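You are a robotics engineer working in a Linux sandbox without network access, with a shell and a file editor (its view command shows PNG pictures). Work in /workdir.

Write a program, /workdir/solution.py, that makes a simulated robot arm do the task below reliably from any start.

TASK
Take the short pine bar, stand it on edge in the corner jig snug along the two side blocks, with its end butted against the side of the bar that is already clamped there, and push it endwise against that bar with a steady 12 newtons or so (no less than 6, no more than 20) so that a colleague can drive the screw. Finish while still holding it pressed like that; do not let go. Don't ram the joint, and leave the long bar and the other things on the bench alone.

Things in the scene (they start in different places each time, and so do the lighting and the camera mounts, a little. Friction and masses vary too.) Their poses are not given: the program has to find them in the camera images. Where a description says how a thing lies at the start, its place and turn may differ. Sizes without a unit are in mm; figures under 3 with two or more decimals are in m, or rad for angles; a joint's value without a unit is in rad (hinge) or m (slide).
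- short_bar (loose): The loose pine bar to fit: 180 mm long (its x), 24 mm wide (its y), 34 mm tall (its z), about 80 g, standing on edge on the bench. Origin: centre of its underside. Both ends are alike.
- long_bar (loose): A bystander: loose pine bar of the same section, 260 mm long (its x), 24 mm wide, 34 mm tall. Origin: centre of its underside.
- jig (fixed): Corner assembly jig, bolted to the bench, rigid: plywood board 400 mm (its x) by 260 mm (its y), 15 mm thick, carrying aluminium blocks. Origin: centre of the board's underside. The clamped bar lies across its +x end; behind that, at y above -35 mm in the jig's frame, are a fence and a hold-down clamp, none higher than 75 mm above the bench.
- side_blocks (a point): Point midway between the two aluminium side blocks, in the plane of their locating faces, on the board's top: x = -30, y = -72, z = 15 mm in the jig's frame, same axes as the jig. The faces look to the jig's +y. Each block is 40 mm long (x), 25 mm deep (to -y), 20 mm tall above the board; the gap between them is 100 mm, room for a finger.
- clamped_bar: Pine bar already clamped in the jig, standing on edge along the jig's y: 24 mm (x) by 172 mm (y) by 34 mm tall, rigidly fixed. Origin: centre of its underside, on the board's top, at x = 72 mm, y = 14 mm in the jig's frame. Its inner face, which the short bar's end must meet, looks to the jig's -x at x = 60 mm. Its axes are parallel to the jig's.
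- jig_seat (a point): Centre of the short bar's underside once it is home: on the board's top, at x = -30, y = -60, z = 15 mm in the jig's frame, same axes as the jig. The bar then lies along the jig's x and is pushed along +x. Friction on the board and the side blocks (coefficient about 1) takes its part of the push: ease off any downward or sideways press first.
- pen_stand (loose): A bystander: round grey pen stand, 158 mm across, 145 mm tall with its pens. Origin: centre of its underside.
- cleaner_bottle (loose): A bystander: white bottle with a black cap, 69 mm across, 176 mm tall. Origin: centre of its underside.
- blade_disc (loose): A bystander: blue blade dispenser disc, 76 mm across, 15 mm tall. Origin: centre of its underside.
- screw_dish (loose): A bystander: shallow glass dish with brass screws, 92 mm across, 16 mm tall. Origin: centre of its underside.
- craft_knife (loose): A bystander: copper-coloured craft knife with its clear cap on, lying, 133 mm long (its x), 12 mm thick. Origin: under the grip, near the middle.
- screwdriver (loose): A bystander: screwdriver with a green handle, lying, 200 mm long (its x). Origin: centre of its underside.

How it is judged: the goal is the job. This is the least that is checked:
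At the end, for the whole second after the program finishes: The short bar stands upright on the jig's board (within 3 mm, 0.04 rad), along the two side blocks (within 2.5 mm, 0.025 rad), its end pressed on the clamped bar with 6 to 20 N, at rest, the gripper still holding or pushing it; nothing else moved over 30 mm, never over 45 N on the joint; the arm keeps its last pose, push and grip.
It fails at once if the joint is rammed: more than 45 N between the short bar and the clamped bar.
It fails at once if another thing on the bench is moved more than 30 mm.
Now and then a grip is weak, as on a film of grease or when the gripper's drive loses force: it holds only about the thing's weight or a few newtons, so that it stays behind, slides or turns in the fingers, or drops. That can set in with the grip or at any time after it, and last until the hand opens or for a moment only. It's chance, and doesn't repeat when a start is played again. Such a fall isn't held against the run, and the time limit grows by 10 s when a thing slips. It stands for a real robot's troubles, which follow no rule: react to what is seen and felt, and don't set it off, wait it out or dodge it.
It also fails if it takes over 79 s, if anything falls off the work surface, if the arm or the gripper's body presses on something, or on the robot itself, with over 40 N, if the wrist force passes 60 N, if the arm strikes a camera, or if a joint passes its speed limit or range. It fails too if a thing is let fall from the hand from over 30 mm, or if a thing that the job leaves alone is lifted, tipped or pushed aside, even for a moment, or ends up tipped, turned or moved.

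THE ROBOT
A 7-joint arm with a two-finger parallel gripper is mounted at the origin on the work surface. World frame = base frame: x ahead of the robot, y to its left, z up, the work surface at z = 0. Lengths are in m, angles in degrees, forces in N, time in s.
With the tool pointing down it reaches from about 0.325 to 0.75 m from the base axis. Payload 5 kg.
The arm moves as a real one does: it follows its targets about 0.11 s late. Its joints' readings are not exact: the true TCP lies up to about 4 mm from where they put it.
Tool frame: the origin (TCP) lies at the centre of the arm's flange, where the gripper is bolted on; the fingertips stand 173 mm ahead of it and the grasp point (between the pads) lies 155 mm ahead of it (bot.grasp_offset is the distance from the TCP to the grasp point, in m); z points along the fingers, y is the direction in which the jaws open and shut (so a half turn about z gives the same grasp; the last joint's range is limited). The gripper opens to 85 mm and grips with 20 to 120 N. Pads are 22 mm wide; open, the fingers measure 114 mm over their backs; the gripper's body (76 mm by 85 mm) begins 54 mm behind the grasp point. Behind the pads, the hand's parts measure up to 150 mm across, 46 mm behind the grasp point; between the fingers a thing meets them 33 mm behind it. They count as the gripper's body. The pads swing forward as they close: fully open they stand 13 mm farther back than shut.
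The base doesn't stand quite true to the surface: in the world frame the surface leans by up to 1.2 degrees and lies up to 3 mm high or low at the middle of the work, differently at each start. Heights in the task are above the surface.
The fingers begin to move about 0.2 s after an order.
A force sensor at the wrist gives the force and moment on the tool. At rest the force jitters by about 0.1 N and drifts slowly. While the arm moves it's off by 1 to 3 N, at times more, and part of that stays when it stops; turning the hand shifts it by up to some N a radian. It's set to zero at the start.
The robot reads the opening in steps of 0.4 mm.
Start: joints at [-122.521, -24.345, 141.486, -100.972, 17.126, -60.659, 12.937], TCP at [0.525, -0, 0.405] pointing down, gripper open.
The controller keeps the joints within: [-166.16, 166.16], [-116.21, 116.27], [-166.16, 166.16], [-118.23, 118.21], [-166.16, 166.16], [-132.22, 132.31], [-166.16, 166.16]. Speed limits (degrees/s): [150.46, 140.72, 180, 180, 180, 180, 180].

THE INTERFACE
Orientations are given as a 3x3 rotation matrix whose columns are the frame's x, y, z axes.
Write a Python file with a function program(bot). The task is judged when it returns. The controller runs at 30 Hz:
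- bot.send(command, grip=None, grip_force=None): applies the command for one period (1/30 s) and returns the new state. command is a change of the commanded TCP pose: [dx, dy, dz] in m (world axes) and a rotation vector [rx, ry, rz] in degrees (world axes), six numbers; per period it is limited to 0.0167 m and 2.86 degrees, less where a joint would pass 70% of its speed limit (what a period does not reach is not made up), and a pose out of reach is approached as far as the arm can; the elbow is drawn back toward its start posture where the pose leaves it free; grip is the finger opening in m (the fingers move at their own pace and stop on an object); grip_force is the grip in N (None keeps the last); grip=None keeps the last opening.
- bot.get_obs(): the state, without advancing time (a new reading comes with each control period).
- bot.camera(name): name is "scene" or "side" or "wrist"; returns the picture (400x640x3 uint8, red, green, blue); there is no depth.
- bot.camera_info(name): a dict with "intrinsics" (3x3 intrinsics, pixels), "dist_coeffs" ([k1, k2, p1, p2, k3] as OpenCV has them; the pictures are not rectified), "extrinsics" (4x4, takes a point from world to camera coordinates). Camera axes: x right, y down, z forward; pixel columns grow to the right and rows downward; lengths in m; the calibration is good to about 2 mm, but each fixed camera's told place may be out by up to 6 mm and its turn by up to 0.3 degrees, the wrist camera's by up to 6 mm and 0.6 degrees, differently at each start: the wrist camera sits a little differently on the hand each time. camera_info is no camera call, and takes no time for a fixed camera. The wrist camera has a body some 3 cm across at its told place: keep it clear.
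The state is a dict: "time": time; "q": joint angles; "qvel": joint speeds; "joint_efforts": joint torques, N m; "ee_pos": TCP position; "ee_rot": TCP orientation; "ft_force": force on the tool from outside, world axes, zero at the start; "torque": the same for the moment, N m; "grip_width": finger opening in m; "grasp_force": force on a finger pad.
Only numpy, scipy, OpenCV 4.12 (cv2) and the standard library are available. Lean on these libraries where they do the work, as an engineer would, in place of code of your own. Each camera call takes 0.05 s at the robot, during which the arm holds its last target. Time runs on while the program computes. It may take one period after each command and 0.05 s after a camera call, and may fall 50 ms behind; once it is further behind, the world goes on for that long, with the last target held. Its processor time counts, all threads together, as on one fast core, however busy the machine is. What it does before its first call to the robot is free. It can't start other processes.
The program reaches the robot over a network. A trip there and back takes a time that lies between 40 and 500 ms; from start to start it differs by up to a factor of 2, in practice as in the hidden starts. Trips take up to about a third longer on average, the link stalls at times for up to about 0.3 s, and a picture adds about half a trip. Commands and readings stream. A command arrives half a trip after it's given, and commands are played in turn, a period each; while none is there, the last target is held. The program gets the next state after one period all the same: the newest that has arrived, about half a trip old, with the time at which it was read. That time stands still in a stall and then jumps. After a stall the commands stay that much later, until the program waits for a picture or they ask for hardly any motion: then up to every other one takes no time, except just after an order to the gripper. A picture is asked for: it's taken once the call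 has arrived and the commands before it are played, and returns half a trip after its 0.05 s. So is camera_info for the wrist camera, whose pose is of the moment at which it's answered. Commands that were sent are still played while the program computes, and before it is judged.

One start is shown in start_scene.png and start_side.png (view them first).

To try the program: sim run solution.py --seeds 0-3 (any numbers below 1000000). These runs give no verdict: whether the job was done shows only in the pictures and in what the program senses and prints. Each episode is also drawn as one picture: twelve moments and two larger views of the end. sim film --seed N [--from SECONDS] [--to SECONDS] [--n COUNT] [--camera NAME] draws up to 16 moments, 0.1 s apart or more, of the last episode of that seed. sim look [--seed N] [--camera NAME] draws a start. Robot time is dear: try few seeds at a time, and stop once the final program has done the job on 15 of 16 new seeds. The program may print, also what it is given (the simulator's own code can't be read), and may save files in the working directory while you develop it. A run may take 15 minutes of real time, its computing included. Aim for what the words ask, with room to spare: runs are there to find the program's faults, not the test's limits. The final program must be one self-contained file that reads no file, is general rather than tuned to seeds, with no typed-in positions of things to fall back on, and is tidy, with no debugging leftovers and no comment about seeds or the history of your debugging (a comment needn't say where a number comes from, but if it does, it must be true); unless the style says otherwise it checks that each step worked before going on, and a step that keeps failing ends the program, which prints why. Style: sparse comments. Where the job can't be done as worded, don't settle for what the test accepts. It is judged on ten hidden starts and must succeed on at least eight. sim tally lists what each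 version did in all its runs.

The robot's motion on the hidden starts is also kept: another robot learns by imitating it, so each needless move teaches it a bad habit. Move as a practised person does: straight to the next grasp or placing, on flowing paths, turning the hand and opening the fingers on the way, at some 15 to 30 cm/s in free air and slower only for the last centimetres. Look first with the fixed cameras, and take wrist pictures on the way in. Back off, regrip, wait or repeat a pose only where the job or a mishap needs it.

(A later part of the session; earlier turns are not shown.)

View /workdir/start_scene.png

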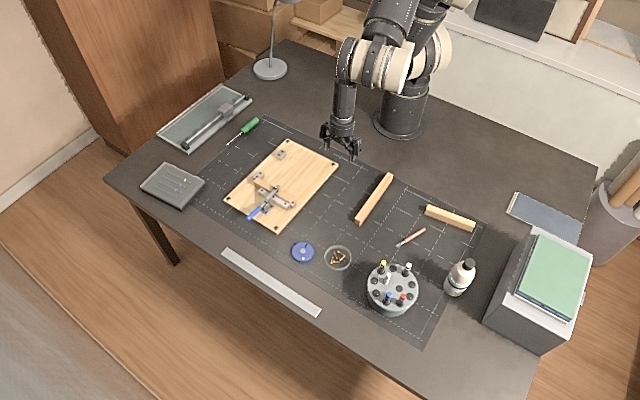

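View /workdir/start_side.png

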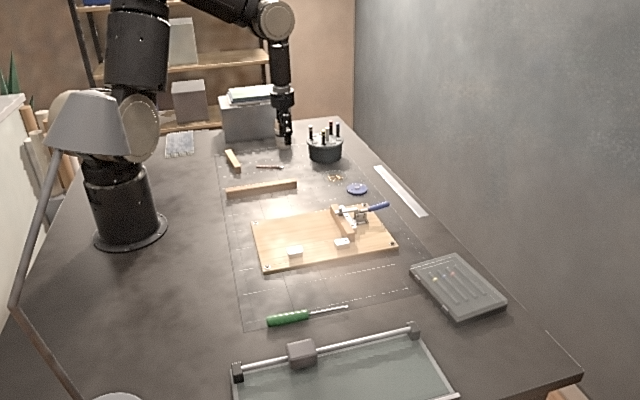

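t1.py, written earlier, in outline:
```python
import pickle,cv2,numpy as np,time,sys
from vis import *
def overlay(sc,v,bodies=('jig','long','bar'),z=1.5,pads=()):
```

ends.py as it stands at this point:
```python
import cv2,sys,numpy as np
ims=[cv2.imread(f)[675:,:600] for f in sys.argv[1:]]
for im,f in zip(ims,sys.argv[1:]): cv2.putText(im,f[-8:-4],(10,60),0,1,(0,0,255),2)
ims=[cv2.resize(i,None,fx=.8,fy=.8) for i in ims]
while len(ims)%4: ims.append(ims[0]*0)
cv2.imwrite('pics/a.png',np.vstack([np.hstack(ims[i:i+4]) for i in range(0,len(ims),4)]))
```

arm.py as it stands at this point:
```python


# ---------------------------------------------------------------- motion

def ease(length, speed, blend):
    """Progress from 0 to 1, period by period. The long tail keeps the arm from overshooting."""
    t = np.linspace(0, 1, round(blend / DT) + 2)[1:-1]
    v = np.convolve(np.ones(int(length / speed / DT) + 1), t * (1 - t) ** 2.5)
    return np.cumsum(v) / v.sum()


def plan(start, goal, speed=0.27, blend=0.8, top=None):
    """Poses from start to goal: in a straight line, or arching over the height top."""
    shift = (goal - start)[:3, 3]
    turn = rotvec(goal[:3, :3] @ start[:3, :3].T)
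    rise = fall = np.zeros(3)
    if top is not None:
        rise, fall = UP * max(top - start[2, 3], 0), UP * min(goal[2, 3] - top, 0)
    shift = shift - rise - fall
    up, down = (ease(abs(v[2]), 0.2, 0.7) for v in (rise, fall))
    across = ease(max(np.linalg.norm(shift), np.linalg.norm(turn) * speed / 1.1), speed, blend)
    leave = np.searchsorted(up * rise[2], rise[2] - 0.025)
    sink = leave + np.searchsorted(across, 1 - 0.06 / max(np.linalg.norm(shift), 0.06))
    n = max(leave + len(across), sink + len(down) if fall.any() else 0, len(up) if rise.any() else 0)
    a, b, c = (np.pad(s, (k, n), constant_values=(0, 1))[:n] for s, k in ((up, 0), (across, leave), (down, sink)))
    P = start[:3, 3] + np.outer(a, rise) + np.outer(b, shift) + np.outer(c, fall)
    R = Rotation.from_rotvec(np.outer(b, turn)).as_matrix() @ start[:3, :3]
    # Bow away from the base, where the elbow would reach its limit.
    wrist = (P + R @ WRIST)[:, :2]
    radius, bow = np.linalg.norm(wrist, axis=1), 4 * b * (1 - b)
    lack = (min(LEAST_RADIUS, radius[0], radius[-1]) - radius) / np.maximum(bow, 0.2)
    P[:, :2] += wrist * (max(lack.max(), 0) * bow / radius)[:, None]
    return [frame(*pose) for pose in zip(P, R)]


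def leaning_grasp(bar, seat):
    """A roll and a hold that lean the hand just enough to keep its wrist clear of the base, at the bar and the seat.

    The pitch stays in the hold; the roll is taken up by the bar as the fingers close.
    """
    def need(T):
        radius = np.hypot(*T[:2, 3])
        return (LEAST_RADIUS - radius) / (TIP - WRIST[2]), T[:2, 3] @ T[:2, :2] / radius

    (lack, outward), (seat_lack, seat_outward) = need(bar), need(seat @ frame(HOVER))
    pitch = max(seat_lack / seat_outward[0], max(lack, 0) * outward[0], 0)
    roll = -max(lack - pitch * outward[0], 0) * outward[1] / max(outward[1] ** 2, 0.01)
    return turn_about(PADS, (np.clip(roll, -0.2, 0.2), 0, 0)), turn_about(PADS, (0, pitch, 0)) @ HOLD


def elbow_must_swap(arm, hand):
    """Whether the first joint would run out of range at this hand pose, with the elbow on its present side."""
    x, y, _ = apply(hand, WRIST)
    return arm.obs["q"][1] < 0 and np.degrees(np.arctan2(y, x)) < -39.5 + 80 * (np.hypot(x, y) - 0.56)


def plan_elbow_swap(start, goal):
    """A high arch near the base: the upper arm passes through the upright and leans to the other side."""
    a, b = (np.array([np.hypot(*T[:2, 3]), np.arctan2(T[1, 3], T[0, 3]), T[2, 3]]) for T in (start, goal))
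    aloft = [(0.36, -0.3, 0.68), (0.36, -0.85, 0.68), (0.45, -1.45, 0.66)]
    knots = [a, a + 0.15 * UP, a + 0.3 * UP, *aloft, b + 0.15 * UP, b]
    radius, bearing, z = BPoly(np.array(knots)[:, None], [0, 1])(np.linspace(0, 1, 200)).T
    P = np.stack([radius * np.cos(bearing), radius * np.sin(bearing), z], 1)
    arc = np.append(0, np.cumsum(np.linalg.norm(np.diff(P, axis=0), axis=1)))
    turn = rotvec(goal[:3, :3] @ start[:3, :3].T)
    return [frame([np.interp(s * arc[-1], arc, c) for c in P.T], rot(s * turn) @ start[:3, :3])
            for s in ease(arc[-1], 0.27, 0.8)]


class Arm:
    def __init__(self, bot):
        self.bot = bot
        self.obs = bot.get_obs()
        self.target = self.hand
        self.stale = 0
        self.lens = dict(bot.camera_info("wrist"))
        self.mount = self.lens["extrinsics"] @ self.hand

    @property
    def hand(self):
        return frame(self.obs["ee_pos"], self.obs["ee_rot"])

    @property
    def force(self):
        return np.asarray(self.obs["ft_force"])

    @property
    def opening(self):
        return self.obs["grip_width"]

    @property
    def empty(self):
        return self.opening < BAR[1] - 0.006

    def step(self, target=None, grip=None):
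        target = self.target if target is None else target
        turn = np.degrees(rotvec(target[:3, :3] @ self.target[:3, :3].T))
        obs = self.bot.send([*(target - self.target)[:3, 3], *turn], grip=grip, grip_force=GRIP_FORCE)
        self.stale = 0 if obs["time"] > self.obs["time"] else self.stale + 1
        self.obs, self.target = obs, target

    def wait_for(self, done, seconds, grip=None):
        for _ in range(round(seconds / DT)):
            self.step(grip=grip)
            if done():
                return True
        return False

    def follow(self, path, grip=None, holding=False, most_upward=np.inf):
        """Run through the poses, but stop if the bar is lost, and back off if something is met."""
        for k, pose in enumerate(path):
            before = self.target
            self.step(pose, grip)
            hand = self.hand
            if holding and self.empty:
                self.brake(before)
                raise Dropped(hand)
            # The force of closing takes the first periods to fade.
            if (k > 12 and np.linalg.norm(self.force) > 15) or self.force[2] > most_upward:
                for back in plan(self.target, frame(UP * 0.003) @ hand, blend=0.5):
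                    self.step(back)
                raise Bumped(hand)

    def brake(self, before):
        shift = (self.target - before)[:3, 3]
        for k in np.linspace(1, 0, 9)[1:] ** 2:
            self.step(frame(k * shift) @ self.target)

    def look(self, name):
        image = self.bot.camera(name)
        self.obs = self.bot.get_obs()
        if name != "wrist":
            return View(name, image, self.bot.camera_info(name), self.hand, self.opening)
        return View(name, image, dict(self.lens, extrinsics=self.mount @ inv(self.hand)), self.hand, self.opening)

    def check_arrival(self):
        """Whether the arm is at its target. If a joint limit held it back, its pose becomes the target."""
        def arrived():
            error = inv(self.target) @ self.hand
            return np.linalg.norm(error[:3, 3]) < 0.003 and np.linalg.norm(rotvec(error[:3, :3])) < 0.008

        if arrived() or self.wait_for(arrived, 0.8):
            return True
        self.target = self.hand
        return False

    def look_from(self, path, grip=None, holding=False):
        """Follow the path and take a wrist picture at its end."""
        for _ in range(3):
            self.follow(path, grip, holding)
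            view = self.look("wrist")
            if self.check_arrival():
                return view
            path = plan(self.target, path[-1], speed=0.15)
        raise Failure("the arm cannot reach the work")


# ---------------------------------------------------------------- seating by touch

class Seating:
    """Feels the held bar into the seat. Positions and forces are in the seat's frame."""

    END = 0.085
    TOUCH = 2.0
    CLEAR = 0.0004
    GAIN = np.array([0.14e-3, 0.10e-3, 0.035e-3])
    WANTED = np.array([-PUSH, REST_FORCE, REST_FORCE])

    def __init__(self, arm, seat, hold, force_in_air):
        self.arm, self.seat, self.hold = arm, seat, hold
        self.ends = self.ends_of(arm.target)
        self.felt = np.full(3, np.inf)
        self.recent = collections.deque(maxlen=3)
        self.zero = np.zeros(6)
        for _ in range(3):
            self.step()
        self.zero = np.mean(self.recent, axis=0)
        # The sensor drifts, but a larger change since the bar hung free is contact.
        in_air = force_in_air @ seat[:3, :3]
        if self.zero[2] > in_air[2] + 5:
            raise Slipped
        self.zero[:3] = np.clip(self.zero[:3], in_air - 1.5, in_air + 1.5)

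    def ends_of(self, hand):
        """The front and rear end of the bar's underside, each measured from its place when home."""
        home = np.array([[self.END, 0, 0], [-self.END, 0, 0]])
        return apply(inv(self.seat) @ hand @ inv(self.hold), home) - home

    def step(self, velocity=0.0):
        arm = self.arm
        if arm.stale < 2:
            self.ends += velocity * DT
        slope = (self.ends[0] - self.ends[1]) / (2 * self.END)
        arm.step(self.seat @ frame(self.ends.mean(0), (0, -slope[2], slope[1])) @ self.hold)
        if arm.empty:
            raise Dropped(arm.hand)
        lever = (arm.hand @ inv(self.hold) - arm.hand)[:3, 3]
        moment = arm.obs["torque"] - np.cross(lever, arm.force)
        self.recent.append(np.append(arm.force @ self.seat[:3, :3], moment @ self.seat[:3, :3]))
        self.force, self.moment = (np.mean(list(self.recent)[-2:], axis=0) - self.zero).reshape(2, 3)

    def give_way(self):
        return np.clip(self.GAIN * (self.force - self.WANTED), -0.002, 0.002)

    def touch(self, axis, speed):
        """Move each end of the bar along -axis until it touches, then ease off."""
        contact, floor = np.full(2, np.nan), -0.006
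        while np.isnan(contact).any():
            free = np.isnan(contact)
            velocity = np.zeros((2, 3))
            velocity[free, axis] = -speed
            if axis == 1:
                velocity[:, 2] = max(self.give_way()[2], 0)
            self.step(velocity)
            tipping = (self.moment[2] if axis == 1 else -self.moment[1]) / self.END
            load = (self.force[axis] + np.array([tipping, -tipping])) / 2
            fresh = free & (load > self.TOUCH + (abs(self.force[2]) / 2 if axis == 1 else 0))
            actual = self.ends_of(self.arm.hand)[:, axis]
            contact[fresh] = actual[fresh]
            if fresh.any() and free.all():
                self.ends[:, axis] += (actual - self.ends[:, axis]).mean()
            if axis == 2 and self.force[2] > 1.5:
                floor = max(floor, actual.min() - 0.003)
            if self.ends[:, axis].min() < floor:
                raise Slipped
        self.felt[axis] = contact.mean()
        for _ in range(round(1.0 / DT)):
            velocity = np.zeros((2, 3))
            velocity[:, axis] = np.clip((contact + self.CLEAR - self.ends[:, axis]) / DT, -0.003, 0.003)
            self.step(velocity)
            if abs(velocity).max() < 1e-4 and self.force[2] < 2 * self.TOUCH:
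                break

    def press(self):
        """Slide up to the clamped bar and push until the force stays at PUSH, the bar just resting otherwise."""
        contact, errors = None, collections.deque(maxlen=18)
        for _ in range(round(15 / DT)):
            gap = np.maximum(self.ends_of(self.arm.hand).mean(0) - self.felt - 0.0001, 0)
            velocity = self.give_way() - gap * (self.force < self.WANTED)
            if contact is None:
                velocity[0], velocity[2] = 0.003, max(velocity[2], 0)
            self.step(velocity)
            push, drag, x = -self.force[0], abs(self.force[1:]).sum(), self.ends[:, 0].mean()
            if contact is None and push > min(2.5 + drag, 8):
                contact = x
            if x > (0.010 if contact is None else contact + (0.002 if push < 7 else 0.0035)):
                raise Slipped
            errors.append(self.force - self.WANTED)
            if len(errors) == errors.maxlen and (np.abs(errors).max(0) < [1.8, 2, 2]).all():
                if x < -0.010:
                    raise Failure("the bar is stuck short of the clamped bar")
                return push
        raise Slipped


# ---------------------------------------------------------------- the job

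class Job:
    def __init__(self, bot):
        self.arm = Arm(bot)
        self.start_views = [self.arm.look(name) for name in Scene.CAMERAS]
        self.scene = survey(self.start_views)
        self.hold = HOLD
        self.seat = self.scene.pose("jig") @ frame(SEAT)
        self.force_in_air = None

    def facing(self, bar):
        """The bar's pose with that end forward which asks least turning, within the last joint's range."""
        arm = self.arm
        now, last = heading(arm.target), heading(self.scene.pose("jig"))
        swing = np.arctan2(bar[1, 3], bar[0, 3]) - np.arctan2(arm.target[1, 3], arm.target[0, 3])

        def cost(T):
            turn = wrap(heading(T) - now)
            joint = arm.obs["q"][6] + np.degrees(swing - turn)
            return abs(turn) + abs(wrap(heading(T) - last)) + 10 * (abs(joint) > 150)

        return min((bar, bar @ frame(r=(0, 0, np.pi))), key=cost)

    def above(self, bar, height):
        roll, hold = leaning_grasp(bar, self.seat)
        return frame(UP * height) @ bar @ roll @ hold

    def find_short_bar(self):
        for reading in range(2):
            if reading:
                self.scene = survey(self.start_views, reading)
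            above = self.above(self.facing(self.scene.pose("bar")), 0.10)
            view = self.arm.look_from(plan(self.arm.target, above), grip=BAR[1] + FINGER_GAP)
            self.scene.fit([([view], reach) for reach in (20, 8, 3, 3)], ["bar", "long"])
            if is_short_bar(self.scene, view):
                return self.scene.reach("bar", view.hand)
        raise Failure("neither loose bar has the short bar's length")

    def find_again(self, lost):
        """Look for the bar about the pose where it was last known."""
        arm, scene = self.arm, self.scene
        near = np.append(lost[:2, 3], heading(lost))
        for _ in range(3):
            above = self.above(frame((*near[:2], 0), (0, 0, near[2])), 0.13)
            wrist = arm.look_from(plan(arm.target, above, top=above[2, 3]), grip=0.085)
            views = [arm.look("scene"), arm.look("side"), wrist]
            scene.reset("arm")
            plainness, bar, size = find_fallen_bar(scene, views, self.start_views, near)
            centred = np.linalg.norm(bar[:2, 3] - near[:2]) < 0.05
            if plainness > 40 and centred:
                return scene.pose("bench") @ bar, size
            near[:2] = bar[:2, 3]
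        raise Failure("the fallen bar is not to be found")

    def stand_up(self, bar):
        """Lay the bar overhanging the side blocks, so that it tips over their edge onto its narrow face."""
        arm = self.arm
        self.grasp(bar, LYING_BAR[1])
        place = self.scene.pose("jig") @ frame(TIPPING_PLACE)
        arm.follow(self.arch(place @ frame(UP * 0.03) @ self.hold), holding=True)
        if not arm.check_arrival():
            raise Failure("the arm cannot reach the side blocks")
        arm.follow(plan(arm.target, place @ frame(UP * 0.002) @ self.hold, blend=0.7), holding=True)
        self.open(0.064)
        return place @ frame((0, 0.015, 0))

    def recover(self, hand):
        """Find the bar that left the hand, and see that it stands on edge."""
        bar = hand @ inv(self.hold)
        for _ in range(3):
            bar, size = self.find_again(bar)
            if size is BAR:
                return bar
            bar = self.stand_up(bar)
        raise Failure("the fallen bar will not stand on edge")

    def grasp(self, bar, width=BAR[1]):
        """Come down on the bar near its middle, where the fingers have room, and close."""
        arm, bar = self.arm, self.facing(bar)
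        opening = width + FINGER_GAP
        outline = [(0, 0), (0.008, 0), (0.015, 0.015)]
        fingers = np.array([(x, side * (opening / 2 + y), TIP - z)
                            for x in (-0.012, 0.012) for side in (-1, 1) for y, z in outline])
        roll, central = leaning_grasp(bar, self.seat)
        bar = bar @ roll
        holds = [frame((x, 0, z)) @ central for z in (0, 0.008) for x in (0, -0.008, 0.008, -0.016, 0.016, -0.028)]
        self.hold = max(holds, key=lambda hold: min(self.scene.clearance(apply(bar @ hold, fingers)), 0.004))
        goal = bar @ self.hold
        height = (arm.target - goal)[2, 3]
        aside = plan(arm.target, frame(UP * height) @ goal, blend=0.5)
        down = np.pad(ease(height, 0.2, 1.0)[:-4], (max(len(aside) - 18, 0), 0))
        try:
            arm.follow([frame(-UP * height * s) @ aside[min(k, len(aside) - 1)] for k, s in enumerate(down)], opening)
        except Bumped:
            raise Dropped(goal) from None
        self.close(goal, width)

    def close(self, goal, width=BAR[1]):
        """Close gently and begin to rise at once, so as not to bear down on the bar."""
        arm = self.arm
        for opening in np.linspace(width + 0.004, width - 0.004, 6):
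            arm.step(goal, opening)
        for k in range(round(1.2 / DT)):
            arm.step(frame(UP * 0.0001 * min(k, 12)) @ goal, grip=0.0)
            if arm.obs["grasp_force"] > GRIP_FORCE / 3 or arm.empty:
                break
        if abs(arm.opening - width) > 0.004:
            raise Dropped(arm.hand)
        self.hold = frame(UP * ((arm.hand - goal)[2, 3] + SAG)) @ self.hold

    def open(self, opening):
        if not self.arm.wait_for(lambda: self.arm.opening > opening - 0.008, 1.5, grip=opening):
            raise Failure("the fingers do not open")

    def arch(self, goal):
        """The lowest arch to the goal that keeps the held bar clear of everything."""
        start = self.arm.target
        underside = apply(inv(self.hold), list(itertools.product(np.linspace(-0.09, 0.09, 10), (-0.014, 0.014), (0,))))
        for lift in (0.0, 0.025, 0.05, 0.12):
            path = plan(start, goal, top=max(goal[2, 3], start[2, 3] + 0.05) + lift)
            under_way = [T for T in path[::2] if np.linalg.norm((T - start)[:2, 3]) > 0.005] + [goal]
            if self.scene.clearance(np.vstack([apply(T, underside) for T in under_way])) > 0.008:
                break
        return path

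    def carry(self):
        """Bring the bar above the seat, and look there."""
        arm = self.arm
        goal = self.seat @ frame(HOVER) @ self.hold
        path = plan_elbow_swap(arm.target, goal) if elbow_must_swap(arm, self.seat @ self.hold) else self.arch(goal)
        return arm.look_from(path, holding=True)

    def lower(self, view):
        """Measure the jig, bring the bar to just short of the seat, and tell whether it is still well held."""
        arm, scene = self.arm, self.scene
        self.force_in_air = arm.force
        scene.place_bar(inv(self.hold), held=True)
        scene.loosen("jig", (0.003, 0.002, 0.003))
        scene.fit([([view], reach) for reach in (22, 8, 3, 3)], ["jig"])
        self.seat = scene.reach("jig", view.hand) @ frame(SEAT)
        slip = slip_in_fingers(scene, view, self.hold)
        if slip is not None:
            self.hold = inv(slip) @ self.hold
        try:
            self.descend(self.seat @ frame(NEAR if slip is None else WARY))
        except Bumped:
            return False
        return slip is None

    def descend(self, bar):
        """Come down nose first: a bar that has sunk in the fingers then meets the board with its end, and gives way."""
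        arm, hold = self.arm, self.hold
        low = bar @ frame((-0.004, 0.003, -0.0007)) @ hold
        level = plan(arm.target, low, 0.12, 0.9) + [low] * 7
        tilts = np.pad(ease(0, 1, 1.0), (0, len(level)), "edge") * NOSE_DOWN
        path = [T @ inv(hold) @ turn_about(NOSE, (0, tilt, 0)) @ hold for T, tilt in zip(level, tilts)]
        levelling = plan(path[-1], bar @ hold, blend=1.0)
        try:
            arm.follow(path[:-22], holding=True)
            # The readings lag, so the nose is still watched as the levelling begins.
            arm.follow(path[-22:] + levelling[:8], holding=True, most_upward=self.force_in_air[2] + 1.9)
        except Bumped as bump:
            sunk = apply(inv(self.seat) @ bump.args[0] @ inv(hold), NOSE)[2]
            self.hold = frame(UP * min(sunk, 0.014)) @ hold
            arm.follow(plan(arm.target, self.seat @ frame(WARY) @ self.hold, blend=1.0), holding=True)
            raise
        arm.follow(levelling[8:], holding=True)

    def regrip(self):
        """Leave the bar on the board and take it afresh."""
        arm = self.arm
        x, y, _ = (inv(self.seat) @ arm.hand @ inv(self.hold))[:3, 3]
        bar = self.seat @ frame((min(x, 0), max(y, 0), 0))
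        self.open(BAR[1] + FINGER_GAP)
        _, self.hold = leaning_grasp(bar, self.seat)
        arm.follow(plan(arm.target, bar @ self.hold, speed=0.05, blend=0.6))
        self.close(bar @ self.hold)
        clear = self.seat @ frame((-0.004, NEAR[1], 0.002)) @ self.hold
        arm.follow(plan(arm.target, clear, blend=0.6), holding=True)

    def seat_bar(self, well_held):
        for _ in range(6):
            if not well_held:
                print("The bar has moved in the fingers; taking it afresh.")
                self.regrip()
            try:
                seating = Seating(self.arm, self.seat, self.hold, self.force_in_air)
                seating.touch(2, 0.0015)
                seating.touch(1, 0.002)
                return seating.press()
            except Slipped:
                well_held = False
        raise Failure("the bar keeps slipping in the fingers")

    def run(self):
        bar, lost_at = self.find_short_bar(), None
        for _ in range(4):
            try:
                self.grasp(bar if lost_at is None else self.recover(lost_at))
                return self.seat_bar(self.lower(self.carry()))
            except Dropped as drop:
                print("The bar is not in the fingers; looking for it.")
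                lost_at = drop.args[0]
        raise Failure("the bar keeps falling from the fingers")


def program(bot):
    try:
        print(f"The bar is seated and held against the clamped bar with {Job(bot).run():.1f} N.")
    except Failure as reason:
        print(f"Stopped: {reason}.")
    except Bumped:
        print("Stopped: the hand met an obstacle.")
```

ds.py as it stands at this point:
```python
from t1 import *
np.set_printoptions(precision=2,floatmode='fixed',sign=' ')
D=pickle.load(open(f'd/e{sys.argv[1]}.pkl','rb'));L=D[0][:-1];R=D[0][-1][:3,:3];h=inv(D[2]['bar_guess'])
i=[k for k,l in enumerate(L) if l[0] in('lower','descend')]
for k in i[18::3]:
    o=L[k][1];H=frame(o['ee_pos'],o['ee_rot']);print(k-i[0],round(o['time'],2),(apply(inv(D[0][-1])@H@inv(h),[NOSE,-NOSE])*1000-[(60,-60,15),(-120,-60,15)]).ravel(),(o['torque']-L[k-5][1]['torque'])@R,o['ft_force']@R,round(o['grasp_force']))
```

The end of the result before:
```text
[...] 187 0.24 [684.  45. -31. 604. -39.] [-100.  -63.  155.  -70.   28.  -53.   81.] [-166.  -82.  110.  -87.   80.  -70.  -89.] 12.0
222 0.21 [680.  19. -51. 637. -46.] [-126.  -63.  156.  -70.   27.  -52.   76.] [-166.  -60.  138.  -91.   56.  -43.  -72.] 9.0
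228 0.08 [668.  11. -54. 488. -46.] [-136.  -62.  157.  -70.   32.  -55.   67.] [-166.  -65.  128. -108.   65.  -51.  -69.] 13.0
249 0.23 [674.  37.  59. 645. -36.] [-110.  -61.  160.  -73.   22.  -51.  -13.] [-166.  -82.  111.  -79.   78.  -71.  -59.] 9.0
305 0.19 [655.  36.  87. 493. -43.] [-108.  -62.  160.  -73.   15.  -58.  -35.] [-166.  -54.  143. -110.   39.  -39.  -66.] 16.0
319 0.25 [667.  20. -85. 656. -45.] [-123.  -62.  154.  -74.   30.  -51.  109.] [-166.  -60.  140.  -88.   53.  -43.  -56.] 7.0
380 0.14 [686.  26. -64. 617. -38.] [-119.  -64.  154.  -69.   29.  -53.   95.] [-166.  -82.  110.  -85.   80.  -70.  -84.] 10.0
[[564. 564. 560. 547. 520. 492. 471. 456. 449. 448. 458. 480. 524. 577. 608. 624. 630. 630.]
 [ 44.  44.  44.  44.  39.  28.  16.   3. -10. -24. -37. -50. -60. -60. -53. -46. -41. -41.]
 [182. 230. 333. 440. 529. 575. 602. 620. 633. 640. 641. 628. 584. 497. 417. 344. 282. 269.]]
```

```bash
cd /workdir; python - <<'E'
s=open('arm.py').read()
s=s.replace('''    aloft = [(0.36, -0.3, 0.68), (0.36, -0.85, 0.68), (0.45, -1.45, 0.66)]
    knots = [a, a + 0.15 * UP, a + 0.3 * UP, *aloft, b + 0.15 * UP, b]
''','''    aloft = [(0.51, 0.9, 0.72), (0.54, 0.9, 0.49), (0.14, -0.8, 0.7), (0.6, -2.2, 0.87)]
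    knots = [a, a + 0.15 * UP, a + 0.3 * UP, *aloft, b + 0.1 * UP, b]
''')
s=s.replace('''        path = plan_elbow_swap(arm.target, goal) if elbow_must_swap(arm, self.seat @ self.hold) else self.arch(goal)
        return arm.look_from(path, holding=True)
''','''        if not elbow_must_swap(arm, self.seat @ self.hold):
            return arm.look_from(self.arch(goal), holding=True)
        for _ in range(3):
            arm.follow(plan_elbow_swap(arm.target, goal), holding=True)
            if not elbow_must_swap(arm, self.seat @ self.hold):
                return arm.look_from([goal], holding=True)
            arm.check_arrival()
        raise Failure("the elbow does not come over to the jig's side")
''')
open('arm.py','w').write(s)
E
cat vis.py arm.py dev.py > e1.py; sim run e1.py --seeds 1013,1002,2 | tee o1.txt; for k in $(grep -h "log " o1.txt | awk '{print $2}'); do python - $k <<'E'
from t1 import *
D=pickle.load(open(f'd/e{sys.argv[1]}.pkl','rb'));L=[l for l in D[0][:-1] if l[0]=='carry']
print(np.array([l[1]['q'][:3] for l in L[::12]]).T.round(),len([p for p in D[1] if p[5]=='carry']))
E
done
```

```text
seed 1013: ran (29.38 s, 0.94 s of it while the program computed)
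  peaks (forces smoothed over 0.04 s; joint_speed as a share of its limit): {'wrist_N': 14.1, 'joint_speed': 0.6}
  printed:
    log 1603
    touch 18.6 [-3.    2.2   1.31 -3.    2.2   1.37] [-1.11 -0.34  3.3 ] [-0.03  0.2   0.01]
    touch 21.4 [-3.    0.46  1.33 -3.   -0.22  1.38] [1.22 8.53 0.03] [ 0.01 -0.01 -0.29]
    press 26.6 [ 1.92  0.17  1.76  1.92 -0.51  1.82] [-11.96   0.8    2.52] [0.01 0.01 0.08]
    The bar is seated and held against the clamped bar with 12.0 N.
    after [-11.97   0.66   1.41] [-12.2    0.58   1.41] [-11.82   0.97   2.4 ]
    qmax [146.  55. 163. 106.  54. 104.  49.] {'find_short_bar': 4, 'grasp': 4, 'close': 12, 'carry': 5, 'descend': 1, 'seat_bar': 1, 'touch': 15, 'press': 14, 'after': 12}
seed 1002: ran (28.51 s, 1.81 s of it while the program computed)
  peaks (forces smoothed over 0.04 s; joint_speed as a share of its limit): {'wrist_N': 17.46, 'joint_speed': 0.57}
  printed:
    log 30461
    touch 21.1 [-3.    2.2   1.06 -3.    2.2   0.86] [-0.98 -0.19  3.59] [-0.   -0.06  0.  ]
    touch 23.3 [-3.    0.5   1.07 -3.    0.31  0.87] [0.62 5.48 0.46] [ 0.1   0.04 -0.07]
    press 25.8 [1.15 0.43 1.06 1.15 0.24 0.86] [-11.69   2.13   1.98] [-0.02 -0.27  0.14]
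    The bar is seated and held against the clamped bar with 11.7 N.
    after [-11.54   2.3    1.18] [-11.91   2.15   1.07] [-10.92   2.98   2.04]
    qmax [143.  55. 164. 115.  54. 107.  42.] {'find_short_bar': 4, 'grasp': 3, 'close': 26, 'carry': 22, 'descend': 2, 'seat_bar': 1, 'touch': 7, 'press': 12, 'after': 12}
seed 2: ran (27.44 s, 0.94 s of it while the program computed)
  peaks (forces smoothed over 0.04 s; joint_speed as a share of its limit): {'wrist_N': 28.09, 'joint_speed': 0.6}
  printed:
    log 64285
    touch 19.1 [-3.    2.2   0.4  -3.    2.2   0.29] [ 0.11 -0.08  0.48] [-0.01 -0.04 -0.01]
    touch 21.2 [-3.    1.59  0.4  -3.    1.1   0.29] [ 0.45  5.9  -1.25] [ 0.04 -0.03 -0.2 ]
    press 24.7 [2.92 1.41 0.51 2.92 0.92 0.41] [-11.93   1.33   2.75] [ 0.1  -0.3   0.07]
    The bar is seated and held against the clamped bar with 11.9 N.
    after [-11.87   1.09   1.88] [-12.43   0.96   1.48] [-11.87   1.74   1.88]
    qmax [150.  51. 164. 116.  55. 105.  34.] {'find_short_bar': 2, 'grasp': 2, 'close': 27, 'carry': 36, 'descend': 2, 'seat_bar': 1, 'touch': 19, 'press': 13, 'after': 13}
seed 2 drawn, picture: /workdir/pics/film_93_2.png
seed 1002 drawn, picture: /workdir/pics/film_93_1002.png
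seed 1013 drawn, picture: /workdir/pics/film_93_1013.png
3 run
[[-115. -114. -112. -106.  -98.  -90.  -88.  -92. -104. -117. -129. -141. -144. -125. -111.  -99.  -88.]
 [ -54.  -54.  -48.  -40.  -31.  -19.   -7.    6.   11.   13.   13.   12.    6.   22.   31.   38.   44.]
 [ 162.  161.  158.  151.  144.  137.  131.  136.  141.  144.  143.  138.  119.  100.   91.   84.   77.]] 1
[[-127. -127. -122. -110.  -95.  -78.  -88. -101. -115. -127. -138. -141. -122. -107.  -95.  -85.]
 [ -43.  -43.  -37.  -25.  -16.   -3.   11.   13.   14.   14.   13.    8.   22.   31.   38.   44.]
 [ 163.  163.  156.  143.  133.  126.  139.  143.  145.  143.  139.  119.  101.   92.   85.   79.]] 1
[[-101. -100.  -97.  -87.  -77.  -68.  -76.  -91. -104. -119. -132. -144. -150. -129. -113. -100.  -90.]
 [ -45.  -45.  -39.  -28.  -17.   -3.    9.   13.   15.   16.   16.   15.   10.   18.   27.   34.   40.]
 [ 163.  163.  157.  145.  134.  127.  136.  143.  146.  147.  146.  142.  128.  103.   93.   85.   77.]] 1
```

```bash
cd /workdir; cat vis.py arm.py > solution.py; awk 'length>120' solution.py; sed -n 1,62p solution.py; sed -n '/^class Job/,$p' solution.py; grep -n "#" solution.py
```

```text
"""Fit the short pine bar into the corner jig and hold it pressed against the clamped bar."""
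import collections
import itertools

import cv2
import numpy as np
from scipy import fft
from scipy.interpolate import BPoly
from scipy.spatial.transform import Rotation

cv2.setNumThreads(1)

DT = 1 / 30
BAR = np.array([0.180, 0.024, 0.034])
LYING_BAR = BAR[[0, 2, 1]]
NOSE = BAR * [0.5, 0, 0]
LONG_BAR = np.array([0.260, 0.024, 0.034])
BOARD = np.array([0.400, 0.260, 0.015])
SEAT = np.array([-0.030, -0.060, 0.015])
TIP = 0.173
PAD_SWING = 0.013
PAD_WIDTH = 0.022
UP = np.array([0.0, 0.0, 1.0])

# The hand in the frame of the bar it holds: pointing down, fingertips 9 mm above the underside.
HOLD = np.array([[1, 0, 0, -0.002], [0, -1, 0, 0], [0, 0, -1, TIP + 0.009], [0, 0, 0, 1]])
PADS = np.array([-0.002, 0.0, 0.020])
FINGER_GAP = 0.014
# A light grip lets the bar give way in the fingers, should it meet something.
GRIP_FORCE = 20.0
# Offsets of the bar from the seat: for the picture, where touch takes over, and to set it down after a slip.
HOVER = np.array([-0.006, 0.022, 0.072])
NEAR = np.array([-0.003, 0.0022, 0.0036])
WARY = np.array([-0.006, 0.004, 0.0065])
NOSE_DOWN = 0.12
TIPPING_PLACE = np.array([-0.045, -0.068, 0.035])
SAG = 0.001
# Nearer the base's axis than this, the wrist's centre brings the elbow to its limit.
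LEAST_RADIUS = 0.488
WRIST = np.array([0.0, 0.0, -0.2])
PUSH = 12.5
REST_FORCE = 0.8


class Failure(Exception):
    """The job cannot go on."""


class Dropped(Exception):
    """The fingers are empty."""


class Slipped(Exception):
    """The bar rests on the board, but the fingers do not hold it properly."""


class Bumped(Exception):
    """The hand or the bar met something too early."""


# ---------------------------------------------------------------- geometry

class Job:
    def __init__(self, bot):
        self.arm = Arm(bot)
        self.start_views = [self.arm.look(name) for name in Scene.CAMERAS]
        self.scene = survey(self.start_views)
        self.hold = HOLD
        self.seat = self.scene.pose("jig") @ frame(SEAT)
        self.force_in_air = None

    def facing(self, bar):
        """The bar's pose with that end forward which asks least turning, within the last joint's range."""
        arm = self.arm
        now, last = heading(arm.target), heading(self.scene.pose("jig"))
        swing = np.arctan2(bar[1, 3], bar[0, 3]) - np.arctan2(arm.target[1, 3], arm.target[0, 3])

        def cost(T):
            turn = wrap(heading(T) - now)
            joint = arm.obs["q"][6] + np.degrees(swing - turn)
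            return abs(turn) + abs(wrap(heading(T) - last)) + 10 * (abs(joint) > 150)

        return min((bar, bar @ frame(r=(0, 0, np.pi))), key=cost)

    def above(self, bar, height):
        roll, hold = leaning_grasp(bar, self.seat)
        return frame(UP * height) @ bar @ roll @ hold

    def find_short_bar(self):
        for reading in range(2):
            if reading:
                self.scene = survey(self.start_views, reading)
            above = self.above(self.facing(self.scene.pose("bar")), 0.10)
            view = self.arm.look_from(plan(self.arm.target, above), grip=BAR[1] + FINGER_GAP)
            self.scene.fit([([view], reach) for reach in (20, 8, 3, 3)], ["bar", "long"])
            if is_short_bar(self.scene, view):
                return self.scene.reach("bar", view.hand)
        raise Failure("neither loose bar has the short bar's length")

    def find_again(self, lost):
        """Look for the bar about the pose where it was last known."""
        arm, scene = self.arm, self.scene
        near = np.append(lost[:2, 3], heading(lost))
        for _ in range(3):
            above = self.above(frame((*near[:2], 0), (0, 0, near[2])), 0.13)
            wrist = arm.look_from(plan(arm.target, above, top=above[2, 3]), grip=0.085)
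            views = [arm.look("scene"), arm.look("side"), wrist]
            scene.reset("arm")
            plainness, bar, size = find_fallen_bar(scene, views, self.start_views, near)
            centred = np.linalg.norm(bar[:2, 3] - near[:2]) < 0.05
            if plainness > 40 and centred:
                return scene.pose("bench") @ bar, size
            near[:2] = bar[:2, 3]
        raise Failure("the fallen bar is not to be found")

    def stand_up(self, bar):
        """Lay the bar overhanging the side blocks, so that it tips over their edge onto its narrow face."""
        arm = self.arm
        self.grasp(bar, LYING_BAR[1])
        place = self.scene.pose("jig") @ frame(TIPPING_PLACE)
        arm.follow(self.arch(place @ frame(UP * 0.03) @ self.hold), holding=True)
        if not arm.check_arrival():
            raise Failure("the arm cannot reach the side blocks")
        arm.follow(plan(arm.target, place @ frame(UP * 0.002) @ self.hold, blend=0.7), holding=True)
        self.open(0.064)
        return place @ frame((0, 0.015, 0))

    def recover(self, hand):
        """Find the bar that left the hand, and see that it stands on edge."""
        bar = hand @ inv(self.hold)
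        for _ in range(3):
            bar, size = self.find_again(bar)
            if size is BAR:
                return bar
            bar = self.stand_up(bar)
        raise Failure("the fallen bar will not stand on edge")

    def grasp(self, bar, width=BAR[1]):
        """Come down on the bar near its middle, where the fingers have room, and close."""
        arm, bar = self.arm, self.facing(bar)
        opening = width + FINGER_GAP
        outline = [(0, 0), (0.008, 0), (0.015, 0.015)]
        fingers = np.array([(x, side * (opening / 2 + y), TIP - z)
                            for x in (-0.012, 0.012) for side in (-1, 1) for y, z in outline])
        roll, central = leaning_grasp(bar, self.seat)
        bar = bar @ roll
        holds = [frame((x, 0, z)) @ central for z in (0, 0.008) for x in (0, -0.008, 0.008, -0.016, 0.016, -0.028)]
        self.hold = max(holds, key=lambda hold: min(self.scene.clearance(apply(bar @ hold, fingers)), 0.004))
        goal = bar @ self.hold
        height = (arm.target - goal)[2, 3]
        aside = plan(arm.target, frame(UP * height) @ goal, blend=0.5)
        down = np.pad(ease(height, 0.2, 1.0)[:-4], (max(len(aside) - 18, 0), 0))
        try:
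            arm.follow([frame(-UP * height * s) @ aside[min(k, len(aside) - 1)] for k, s in enumerate(down)], opening)
        except Bumped:
            raise Dropped(goal) from None
        self.close(goal, width)

    def close(self, goal, width=BAR[1]):
        """Close gently and begin to rise at once, so as not to bear down on the bar."""
        arm = self.arm
        for opening in np.linspace(width + 0.004, width - 0.004, 6):
            arm.step(goal, opening)
        for k in range(round(1.2 / DT)):
            arm.step(frame(UP * 0.0001 * min(k, 12)) @ goal, grip=0.0)
            if arm.obs["grasp_force"] > GRIP_FORCE / 3 or arm.empty:
                break
        if abs(arm.opening - width) > 0.004:
            raise Dropped(arm.hand)
        self.hold = frame(UP * ((arm.hand - goal)[2, 3] + SAG)) @ self.hold

    def open(self, opening):
        if not self.arm.wait_for(lambda: self.arm.opening > opening - 0.008, 1.5, grip=opening):
            raise Failure("the fingers do not open")

    def arch(self, goal):
        """The lowest arch to the goal that keeps the held bar clear of everything."""
        start = self.arm.target
        underside = apply(inv(self.hold), list(itertools.product(np.linspace(-0.09, 0.09, 10), (-0.014, 0.014), (0,))))
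        for lift in (0.0, 0.025, 0.05, 0.12):
            path = plan(start, goal, top=max(goal[2, 3], start[2, 3] + 0.05) + lift)
            under_way = [T for T in path[::2] if np.linalg.norm((T - start)[:2, 3]) > 0.005] + [goal]
            if self.scene.clearance(np.vstack([apply(T, underside) for T in under_way])) > 0.008:
                break
        return path

    def carry(self):
        """Bring the bar above the seat, and look there."""
        arm = self.arm
        goal = self.seat @ frame(HOVER) @ self.hold
        if not elbow_must_swap(arm, self.seat @ self.hold):
            return arm.look_from(self.arch(goal), holding=True)
        for _ in range(3):
            arm.follow(plan_elbow_swap(arm.target, goal), holding=True)
            if not elbow_must_swap(arm, self.seat @ self.hold):
                return arm.look_from([goal], holding=True)
            arm.check_arrival()
        raise Failure("the elbow does not come over to the jig's side")

    def lower(self, view):
        """Measure the jig, bring the bar to just short of the seat, and tell whether it is still well held."""
        arm, scene = self.arm, self.scene
        self.force_in_air = arm.force
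        scene.place_bar(inv(self.hold), held=True)
        scene.loosen("jig", (0.003, 0.002, 0.003))
        scene.fit([([view], reach) for reach in (22, 8, 3, 3)], ["jig"])
        self.seat = scene.reach("jig", view.hand) @ frame(SEAT)
        slip = slip_in_fingers(scene, view, self.hold)
        if slip is not None:
            self.hold = inv(slip) @ self.hold
        try:
            self.descend(self.seat @ frame(NEAR if slip is None else WARY))
        except Bumped:
            return False
        return slip is None

    def descend(self, bar):
        """Come down nose first: a bar that has sunk in the fingers then meets the board with its end, and gives way."""
        arm, hold = self.arm, self.hold
        low = bar @ frame((-0.004, 0.003, -0.0007)) @ hold
        level = plan(arm.target, low, 0.12, 0.9) + [low] * 7
        tilts = np.pad(ease(0, 1, 1.0), (0, len(level)), "edge") * NOSE_DOWN
        path = [T @ inv(hold) @ turn_about(NOSE, (0, tilt, 0)) @ hold for T, tilt in zip(level, tilts)]
        levelling = plan(path[-1], bar @ hold, blend=1.0)
        try:
            arm.follow(path[:-22], holding=True)
            # The readings lag, so the nose is still watched as the levelling begins.
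            arm.follow(path[-22:] + levelling[:8], holding=True, most_upward=self.force_in_air[2] + 1.9)
        except Bumped as bump:
            sunk = apply(inv(self.seat) @ bump.args[0] @ inv(hold), NOSE)[2]
            self.hold = frame(UP * min(sunk, 0.014)) @ hold
            arm.follow(plan(arm.target, self.seat @ frame(WARY) @ self.hold, blend=1.0), holding=True)
            raise
        arm.follow(levelling[8:], holding=True)

    def regrip(self):
        """Leave the bar on the board and take it afresh."""
        arm = self.arm
        x, y, _ = (inv(self.seat) @ arm.hand @ inv(self.hold))[:3, 3]
        bar = self.seat @ frame((min(x, 0), max(y, 0), 0))
        self.open(BAR[1] + FINGER_GAP)
        _, self.hold = leaning_grasp(bar, self.seat)
        arm.follow(plan(arm.target, bar @ self.hold, speed=0.05, blend=0.6))
        self.close(bar @ self.hold)
        clear = self.seat @ frame((-0.004, NEAR[1], 0.002)) @ self.hold
        arm.follow(plan(arm.target, clear, blend=0.6), holding=True)

    def seat_bar(self, well_held):
        for _ in range(6):
            if not well_held:
                print("The bar has moved in the fingers; taking it afresh.")
                self.regrip()
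            try:
                seating = Seating(self.arm, self.seat, self.hold, self.force_in_air)
                seating.touch(2, 0.0015)
                seating.touch(1, 0.002)
                return seating.press()
            except Slipped:
                well_held = False
        raise Failure("the bar keeps slipping in the fingers")

    def run(self):
        bar, lost_at = self.find_short_bar(), None
        for _ in range(4):
            try:
                self.grasp(bar if lost_at is None else self.recover(lost_at))
                return self.seat_bar(self.lower(self.carry()))
            except Dropped as drop:
                print("The bar is not in the fingers; looking for it.")
                lost_at = drop.args[0]
        raise Failure("the bar keeps falling from the fingers")


def program(bot):
    try:
        print(f"The bar is seated and held against the clamped bar with {Job(bot).run():.1f} N.")
    except Failure as reason:
        print(f"Stopped: {reason}.")
    except Bumped:
        print("Stopped: the hand met an obstacle.")
25:# The hand in the frame of the bar it holds: pointing down, fingertips 9 mm above the underside.
29:# A light grip lets the bar give way in the fingers, should it meet something.
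31:# Offsets of the bar from the seat: for the picture, where touch takes over, and to set it down after a slip.
38:# Nearer the base's axis than this, the wrist's centre brings the elbow to its limit.
61:# ---------------------------------------------------------------- geometry
131:# ---------------------------------------------------------------- vision
293:            # Across a narrow side face, the top and bottom edges can be taken for each other.
447:    # The blue clamp handle marks the +x end.
565:    # From above, a small pitch cannot be told from none.
623:# ---------------------------------------------------------------- motion
648:    # Bow away from the base, where the elbow would reach its limit.
738:            # The force of closing takes the first periods to fade.
778:# ---------------------------------------------------------------- seating by touch
798:        # The sensor drifts, but a larger change since the bar hung free is contact.
876:# ---------------------------------------------------------------- the job
1042:            # The readings lag, so the nose is still watched as the levelling begins.
```

```bash
cd /workdir; sim run solution.py --seeds 2000-2003 | grep -v -E "printed:|drawn"
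```

```bash
cd /workdir; sim run solution.py --seeds 2004-2007 | grep -v -E "printed:|drawn"
```

```text
seed 2000: ran (22.01 s, 1.17 s of it while the program computed)
  peaks (forces smoothed over 0.04 s; joint_speed as a share of its limit): {'wrist_N': 13.3, 'joint_speed': 0.46}
    The bar is seated and held against the clamped bar with 12.2 N.
seed 2001: ran (23.45 s, 1.07 s of it while the program computed)
  peaks (forces smoothed over 0.04 s; joint_speed as a share of its limit): {'wrist_N': 16.13, 'joint_speed': 0.37}
    The bar is seated and held against the clamped bar with 11.5 N.
seed 2002: ran (24.7 s, 1.21 s of it while the program computed)
  peaks (forces smoothed over 0.04 s; joint_speed as a share of its limit): {'wrist_N': 21.39, 'joint_speed': 0.25}
    The bar is seated and held against the clamped bar with 12.5 N.
seed 2003: ran (19.12 s, 1.29 s of it while the program computed)
  peaks (forces smoothed over 0.04 s; joint_speed as a share of its limit): {'wrist_N': 18.18, 'joint_speed': 0.24}
    The bar is seated and held against the clamped bar with 11.9 N.
4 run
```

```text
seed 2004: ran (29.1 s, 1.44 s of it while the program computed)
  peaks (forces smoothed over 0.04 s; joint_speed as a share of its limit): {'wrist_N': 24.58, 'joint_speed': 0.38}
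    The bar is seated and held against the clamped bar with 12.1 N.
seed 2005: ran (21.03 s, 1.27 s of it while the program computed)
  peaks (forces smoothed over 0.04 s; joint_speed as a share of its limit): {'wrist_N': 22.66, 'joint_speed': 0.28}
    The bar is seated and held against the clamped bar with 12.8 N.
seed 2006: ran (24.12 s, 0.98 s of it while the program computed)
  peaks (forces smoothed over 0.04 s; joint_speed as a share of its limit): {'wrist_N': 12.67, 'joint_speed': 0.51}
    The bar is seated and held against the clamped bar with 12.2 N.
seed 2007: ran (18.67 s, 1.38 s of it while the program computed)
  peaks (forces smoothed over 0.04 s; joint_speed as a share of its limit): {'wrist_N': 20.17, 'joint_speed': 0.28}
    The bar is seated and held against the clamped bar with 12.1 N.
4 run
```

```bash
cd /workdir; sim run solution.py --seeds 2008-2011 | grep -v -E "printed:|drawn"
```

```text
seed 2008: ran (30.37 s, 1.1 s of it while the program computed)
  peaks (forces smoothed over 0.04 s; joint_speed as a share of its limit): {'wrist_N': 20.14, 'joint_speed': 0.47}
    The bar has moved in the fingers; taking it afresh.
    The bar is seated and held against the clamped bar with 13.1 N.
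seed 2009: ran (21.12 s, 1.22 s of it while the program computed)
  peaks (forces smoothed over 0.04 s; joint_speed as a share of its limit): {'wrist_N': 18.4, 'joint_speed': 0.23}
    The bar is seated and held against the clamped bar with 11.4 N.
seed 2010: ran (19.65 s, 1.27 s of it while the program computed)
  peaks (forces smoothed over 0.04 s; joint_speed as a share of its limit): {'wrist_N': 25.12, 'joint_speed': 0.28}
    The bar is seated and held against the clamped bar with 11.5 N.
seed 2011: ran (20.03 s, 1.03 s of it while the program computed)
  peaks (forces smoothed over 0.04 s; joint_speed as a share of its limit): {'wrist_N': 17.28, 'joint_speed': 0.23}
    The bar is seated and held against the clamped bar with 12.2 N.
4 run
```

```bash
cd /workdir; sim run solution.py --seeds 2012-2015 | grep -v -E "printed:|drawn"; python ends.py $(for s in $(seq 2000 2015); do ls -t pics/film_*_$s.png | head -1; done); sim tally | tail -22
```

View /workdir/pics/a.png

```text
seed 2012: ran (25.41 s, 0.72 s of it while the program computed)
  peaks (forces smoothed over 0.04 s; joint_speed as a share of its limit): {'wrist_N': 18.76, 'joint_speed': 0.24}
    The bar is seated and held against the clamped bar with 12.1 N.
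seed 2013: ran (20.47 s, 0.86 s of it while the program computed)
  peaks (forces smoothed over 0.04 s; joint_speed as a share of its limit): {'wrist_N': 20.8, 'joint_speed': 0.24}
    The bar is seated and held against the clamped bar with 11.7 N.
seed 2014: ran (35.93 s, 1.12 s of it while the program computed)
  peaks (forces smoothed over 0.04 s; joint_speed as a share of its limit): {'wrist_N': 17.99, 'joint_speed': 0.2}
    The bar has moved in the fingers; taking it afresh.
    The bar has moved in the fingers; taking it afresh.
    The bar is seated and held against the clamped bar with 11.5 N.
seed 2015: ran (27.85 s, 0.92 s of it while the program computed)
  peaks (forces smoothed over 0.04 s; joint_speed as a share of its limit): {'wrist_N': 12.91, 'joint_speed': 0.38}
    The bar is seated and held against the clamped bar with 11.9 N.
4 run
versions 1-30: 68 runs
version 31, i2.py: 1 runs, on seeds 1003; peak wrist force 35 N, highest fall 0 mm, largest shift of a thing to be left alone 0 mm
version 32, i1.py: 1 runs, on seeds 1000; peak wrist force 14 N, highest fall 1 mm, largest shift of a thing to be left alone 0 mm
version 33, e1.py: 1 runs, on seeds 1001; peak wrist force 14 N, highest fall 0 mm, largest shift of a thing to be left alone 0 mm
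version 34, i1.py: 1 runs, on seeds 20; peak wrist force 41 N, highest fall 0 mm, largest shift of a thing to be left alone 0 mm
version 35, i3.py: 1 runs, on seeds 22; peak wrist force 20 N, highest fall 2 mm, largest shift of a thing to be left alone 0 mm
version 36, i2.py: 1 runs, on seeds 1003; peak wrist force 18 N, highest fall 1 mm, largest shift of a thing to be left alone 0 mm
version 37, i4.py: 1 runs, on seeds 125; peak wrist force 21 N, highest fall 0 mm, largest shift of a thing to be left alone 0 mm
version 38, solution.py: 11 runs, on seeds 1004-1014; peak wrist force 22 N, highest fall 0 mm, largest shift of a thing to be left alone 0 mm
version 39, i1.py: 1 runs, on seeds 20; peak wrist force 24 N, highest fall 1 mm, largest shift of a thing to be left alone 0 mm
version 40, e1.py: 3 runs, on seeds 1004-1005,1013; peak wrist force 17 N, highest fall 0 mm, largest shift of a thing to be left alone 0 mm
version 41, e1.py: 3 runs, on seeds 2,1002,1013; peak wrist force 28 N, highest fall 0 mm, largest shift of a thing to be left alone 0 mm
version 42, solution.py as it stands: 16 runs, on seeds 2000-2015; peak wrist force 25 N, highest fall 2 mm, largest shift of a thing to be left alone 0 mm
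```

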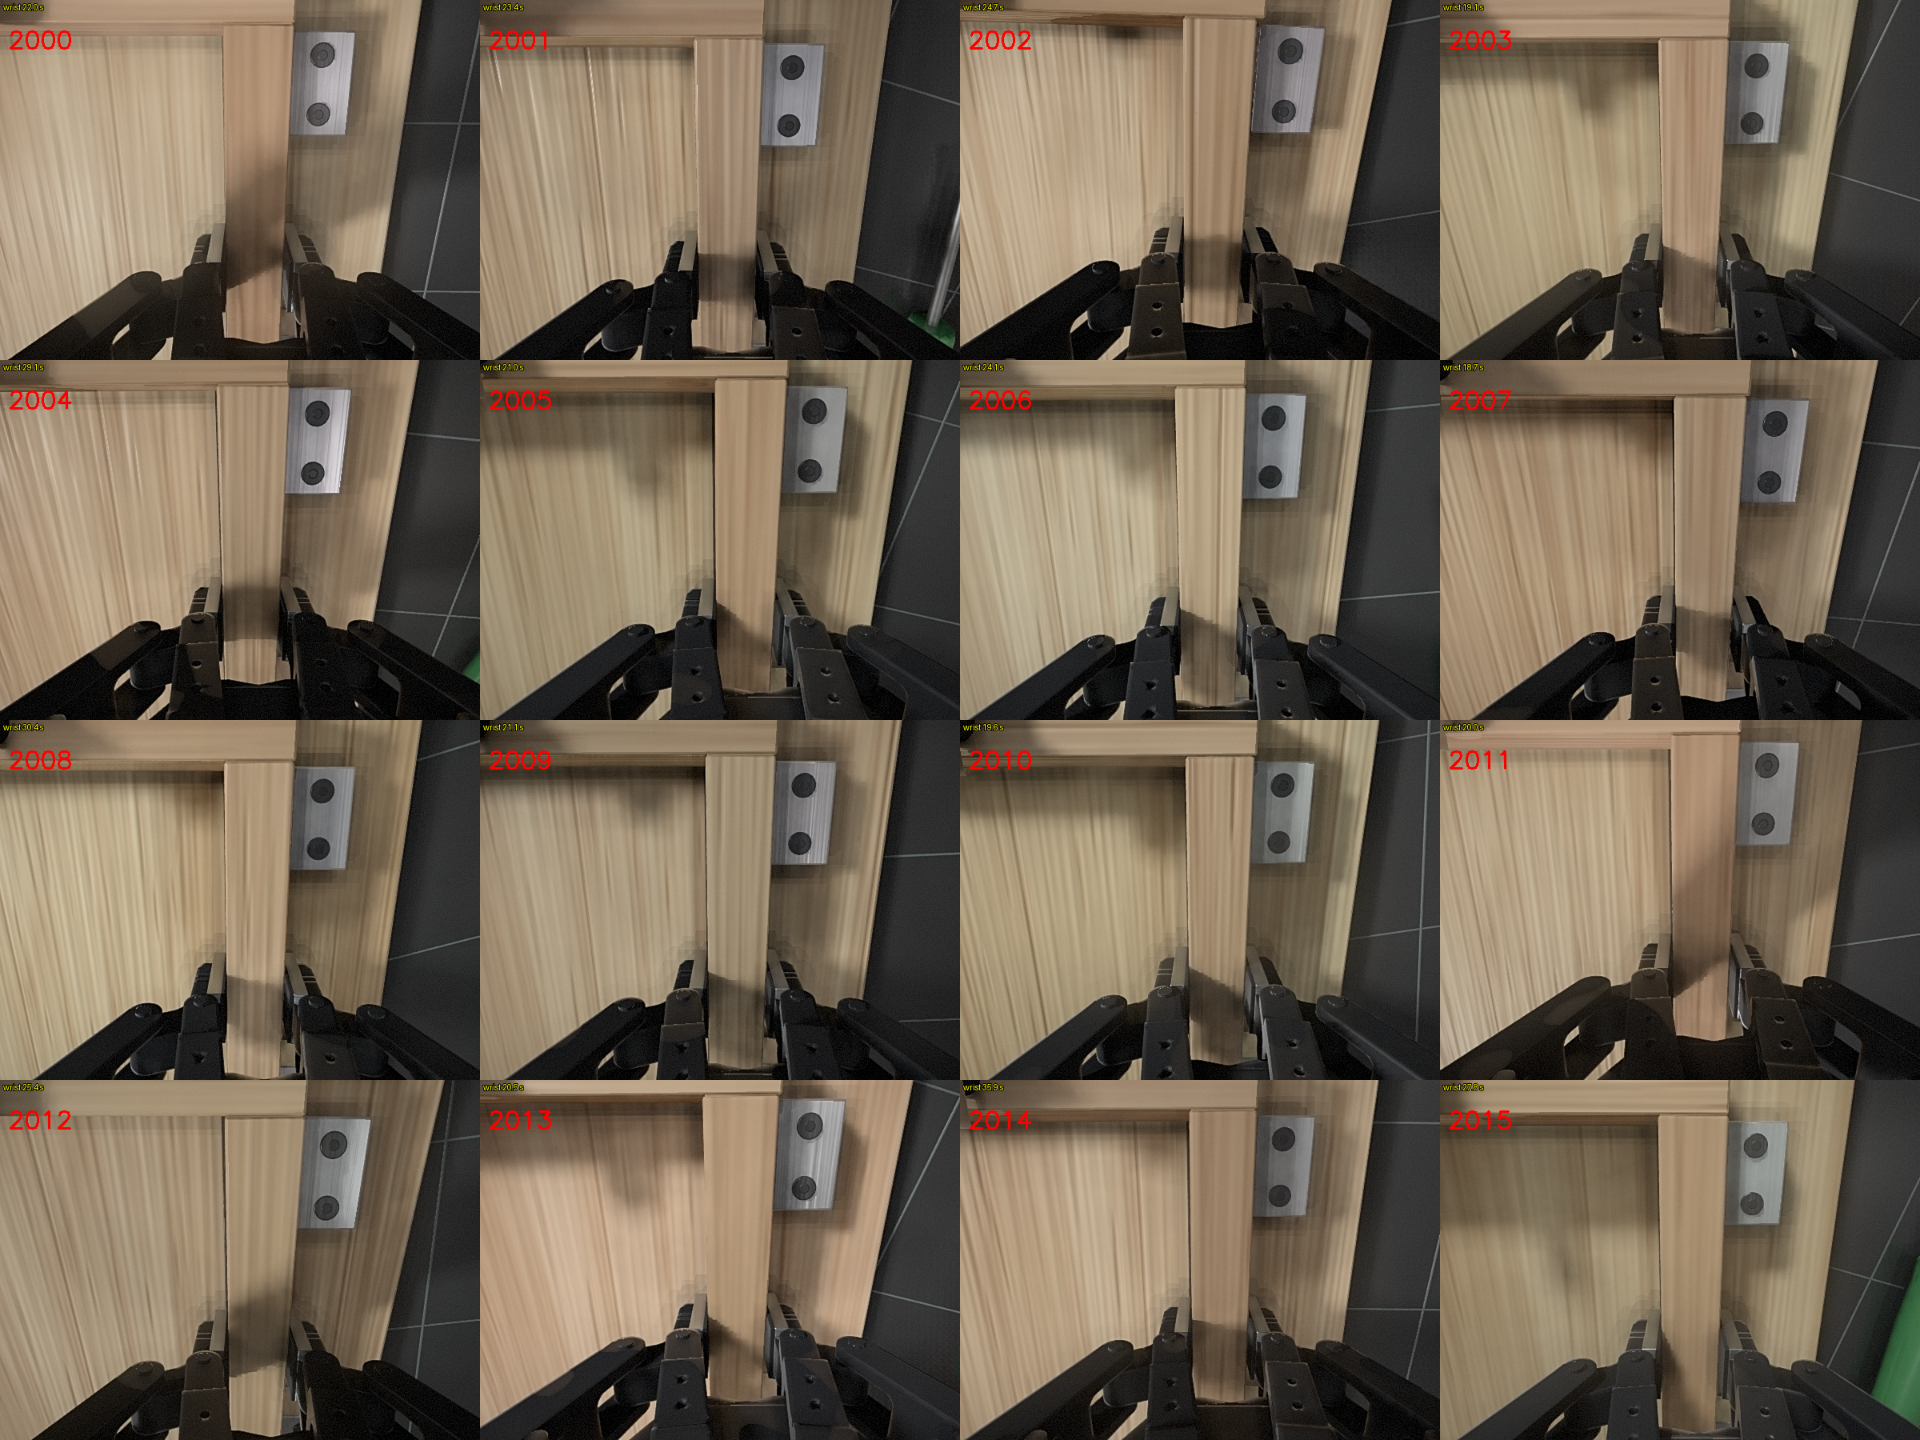

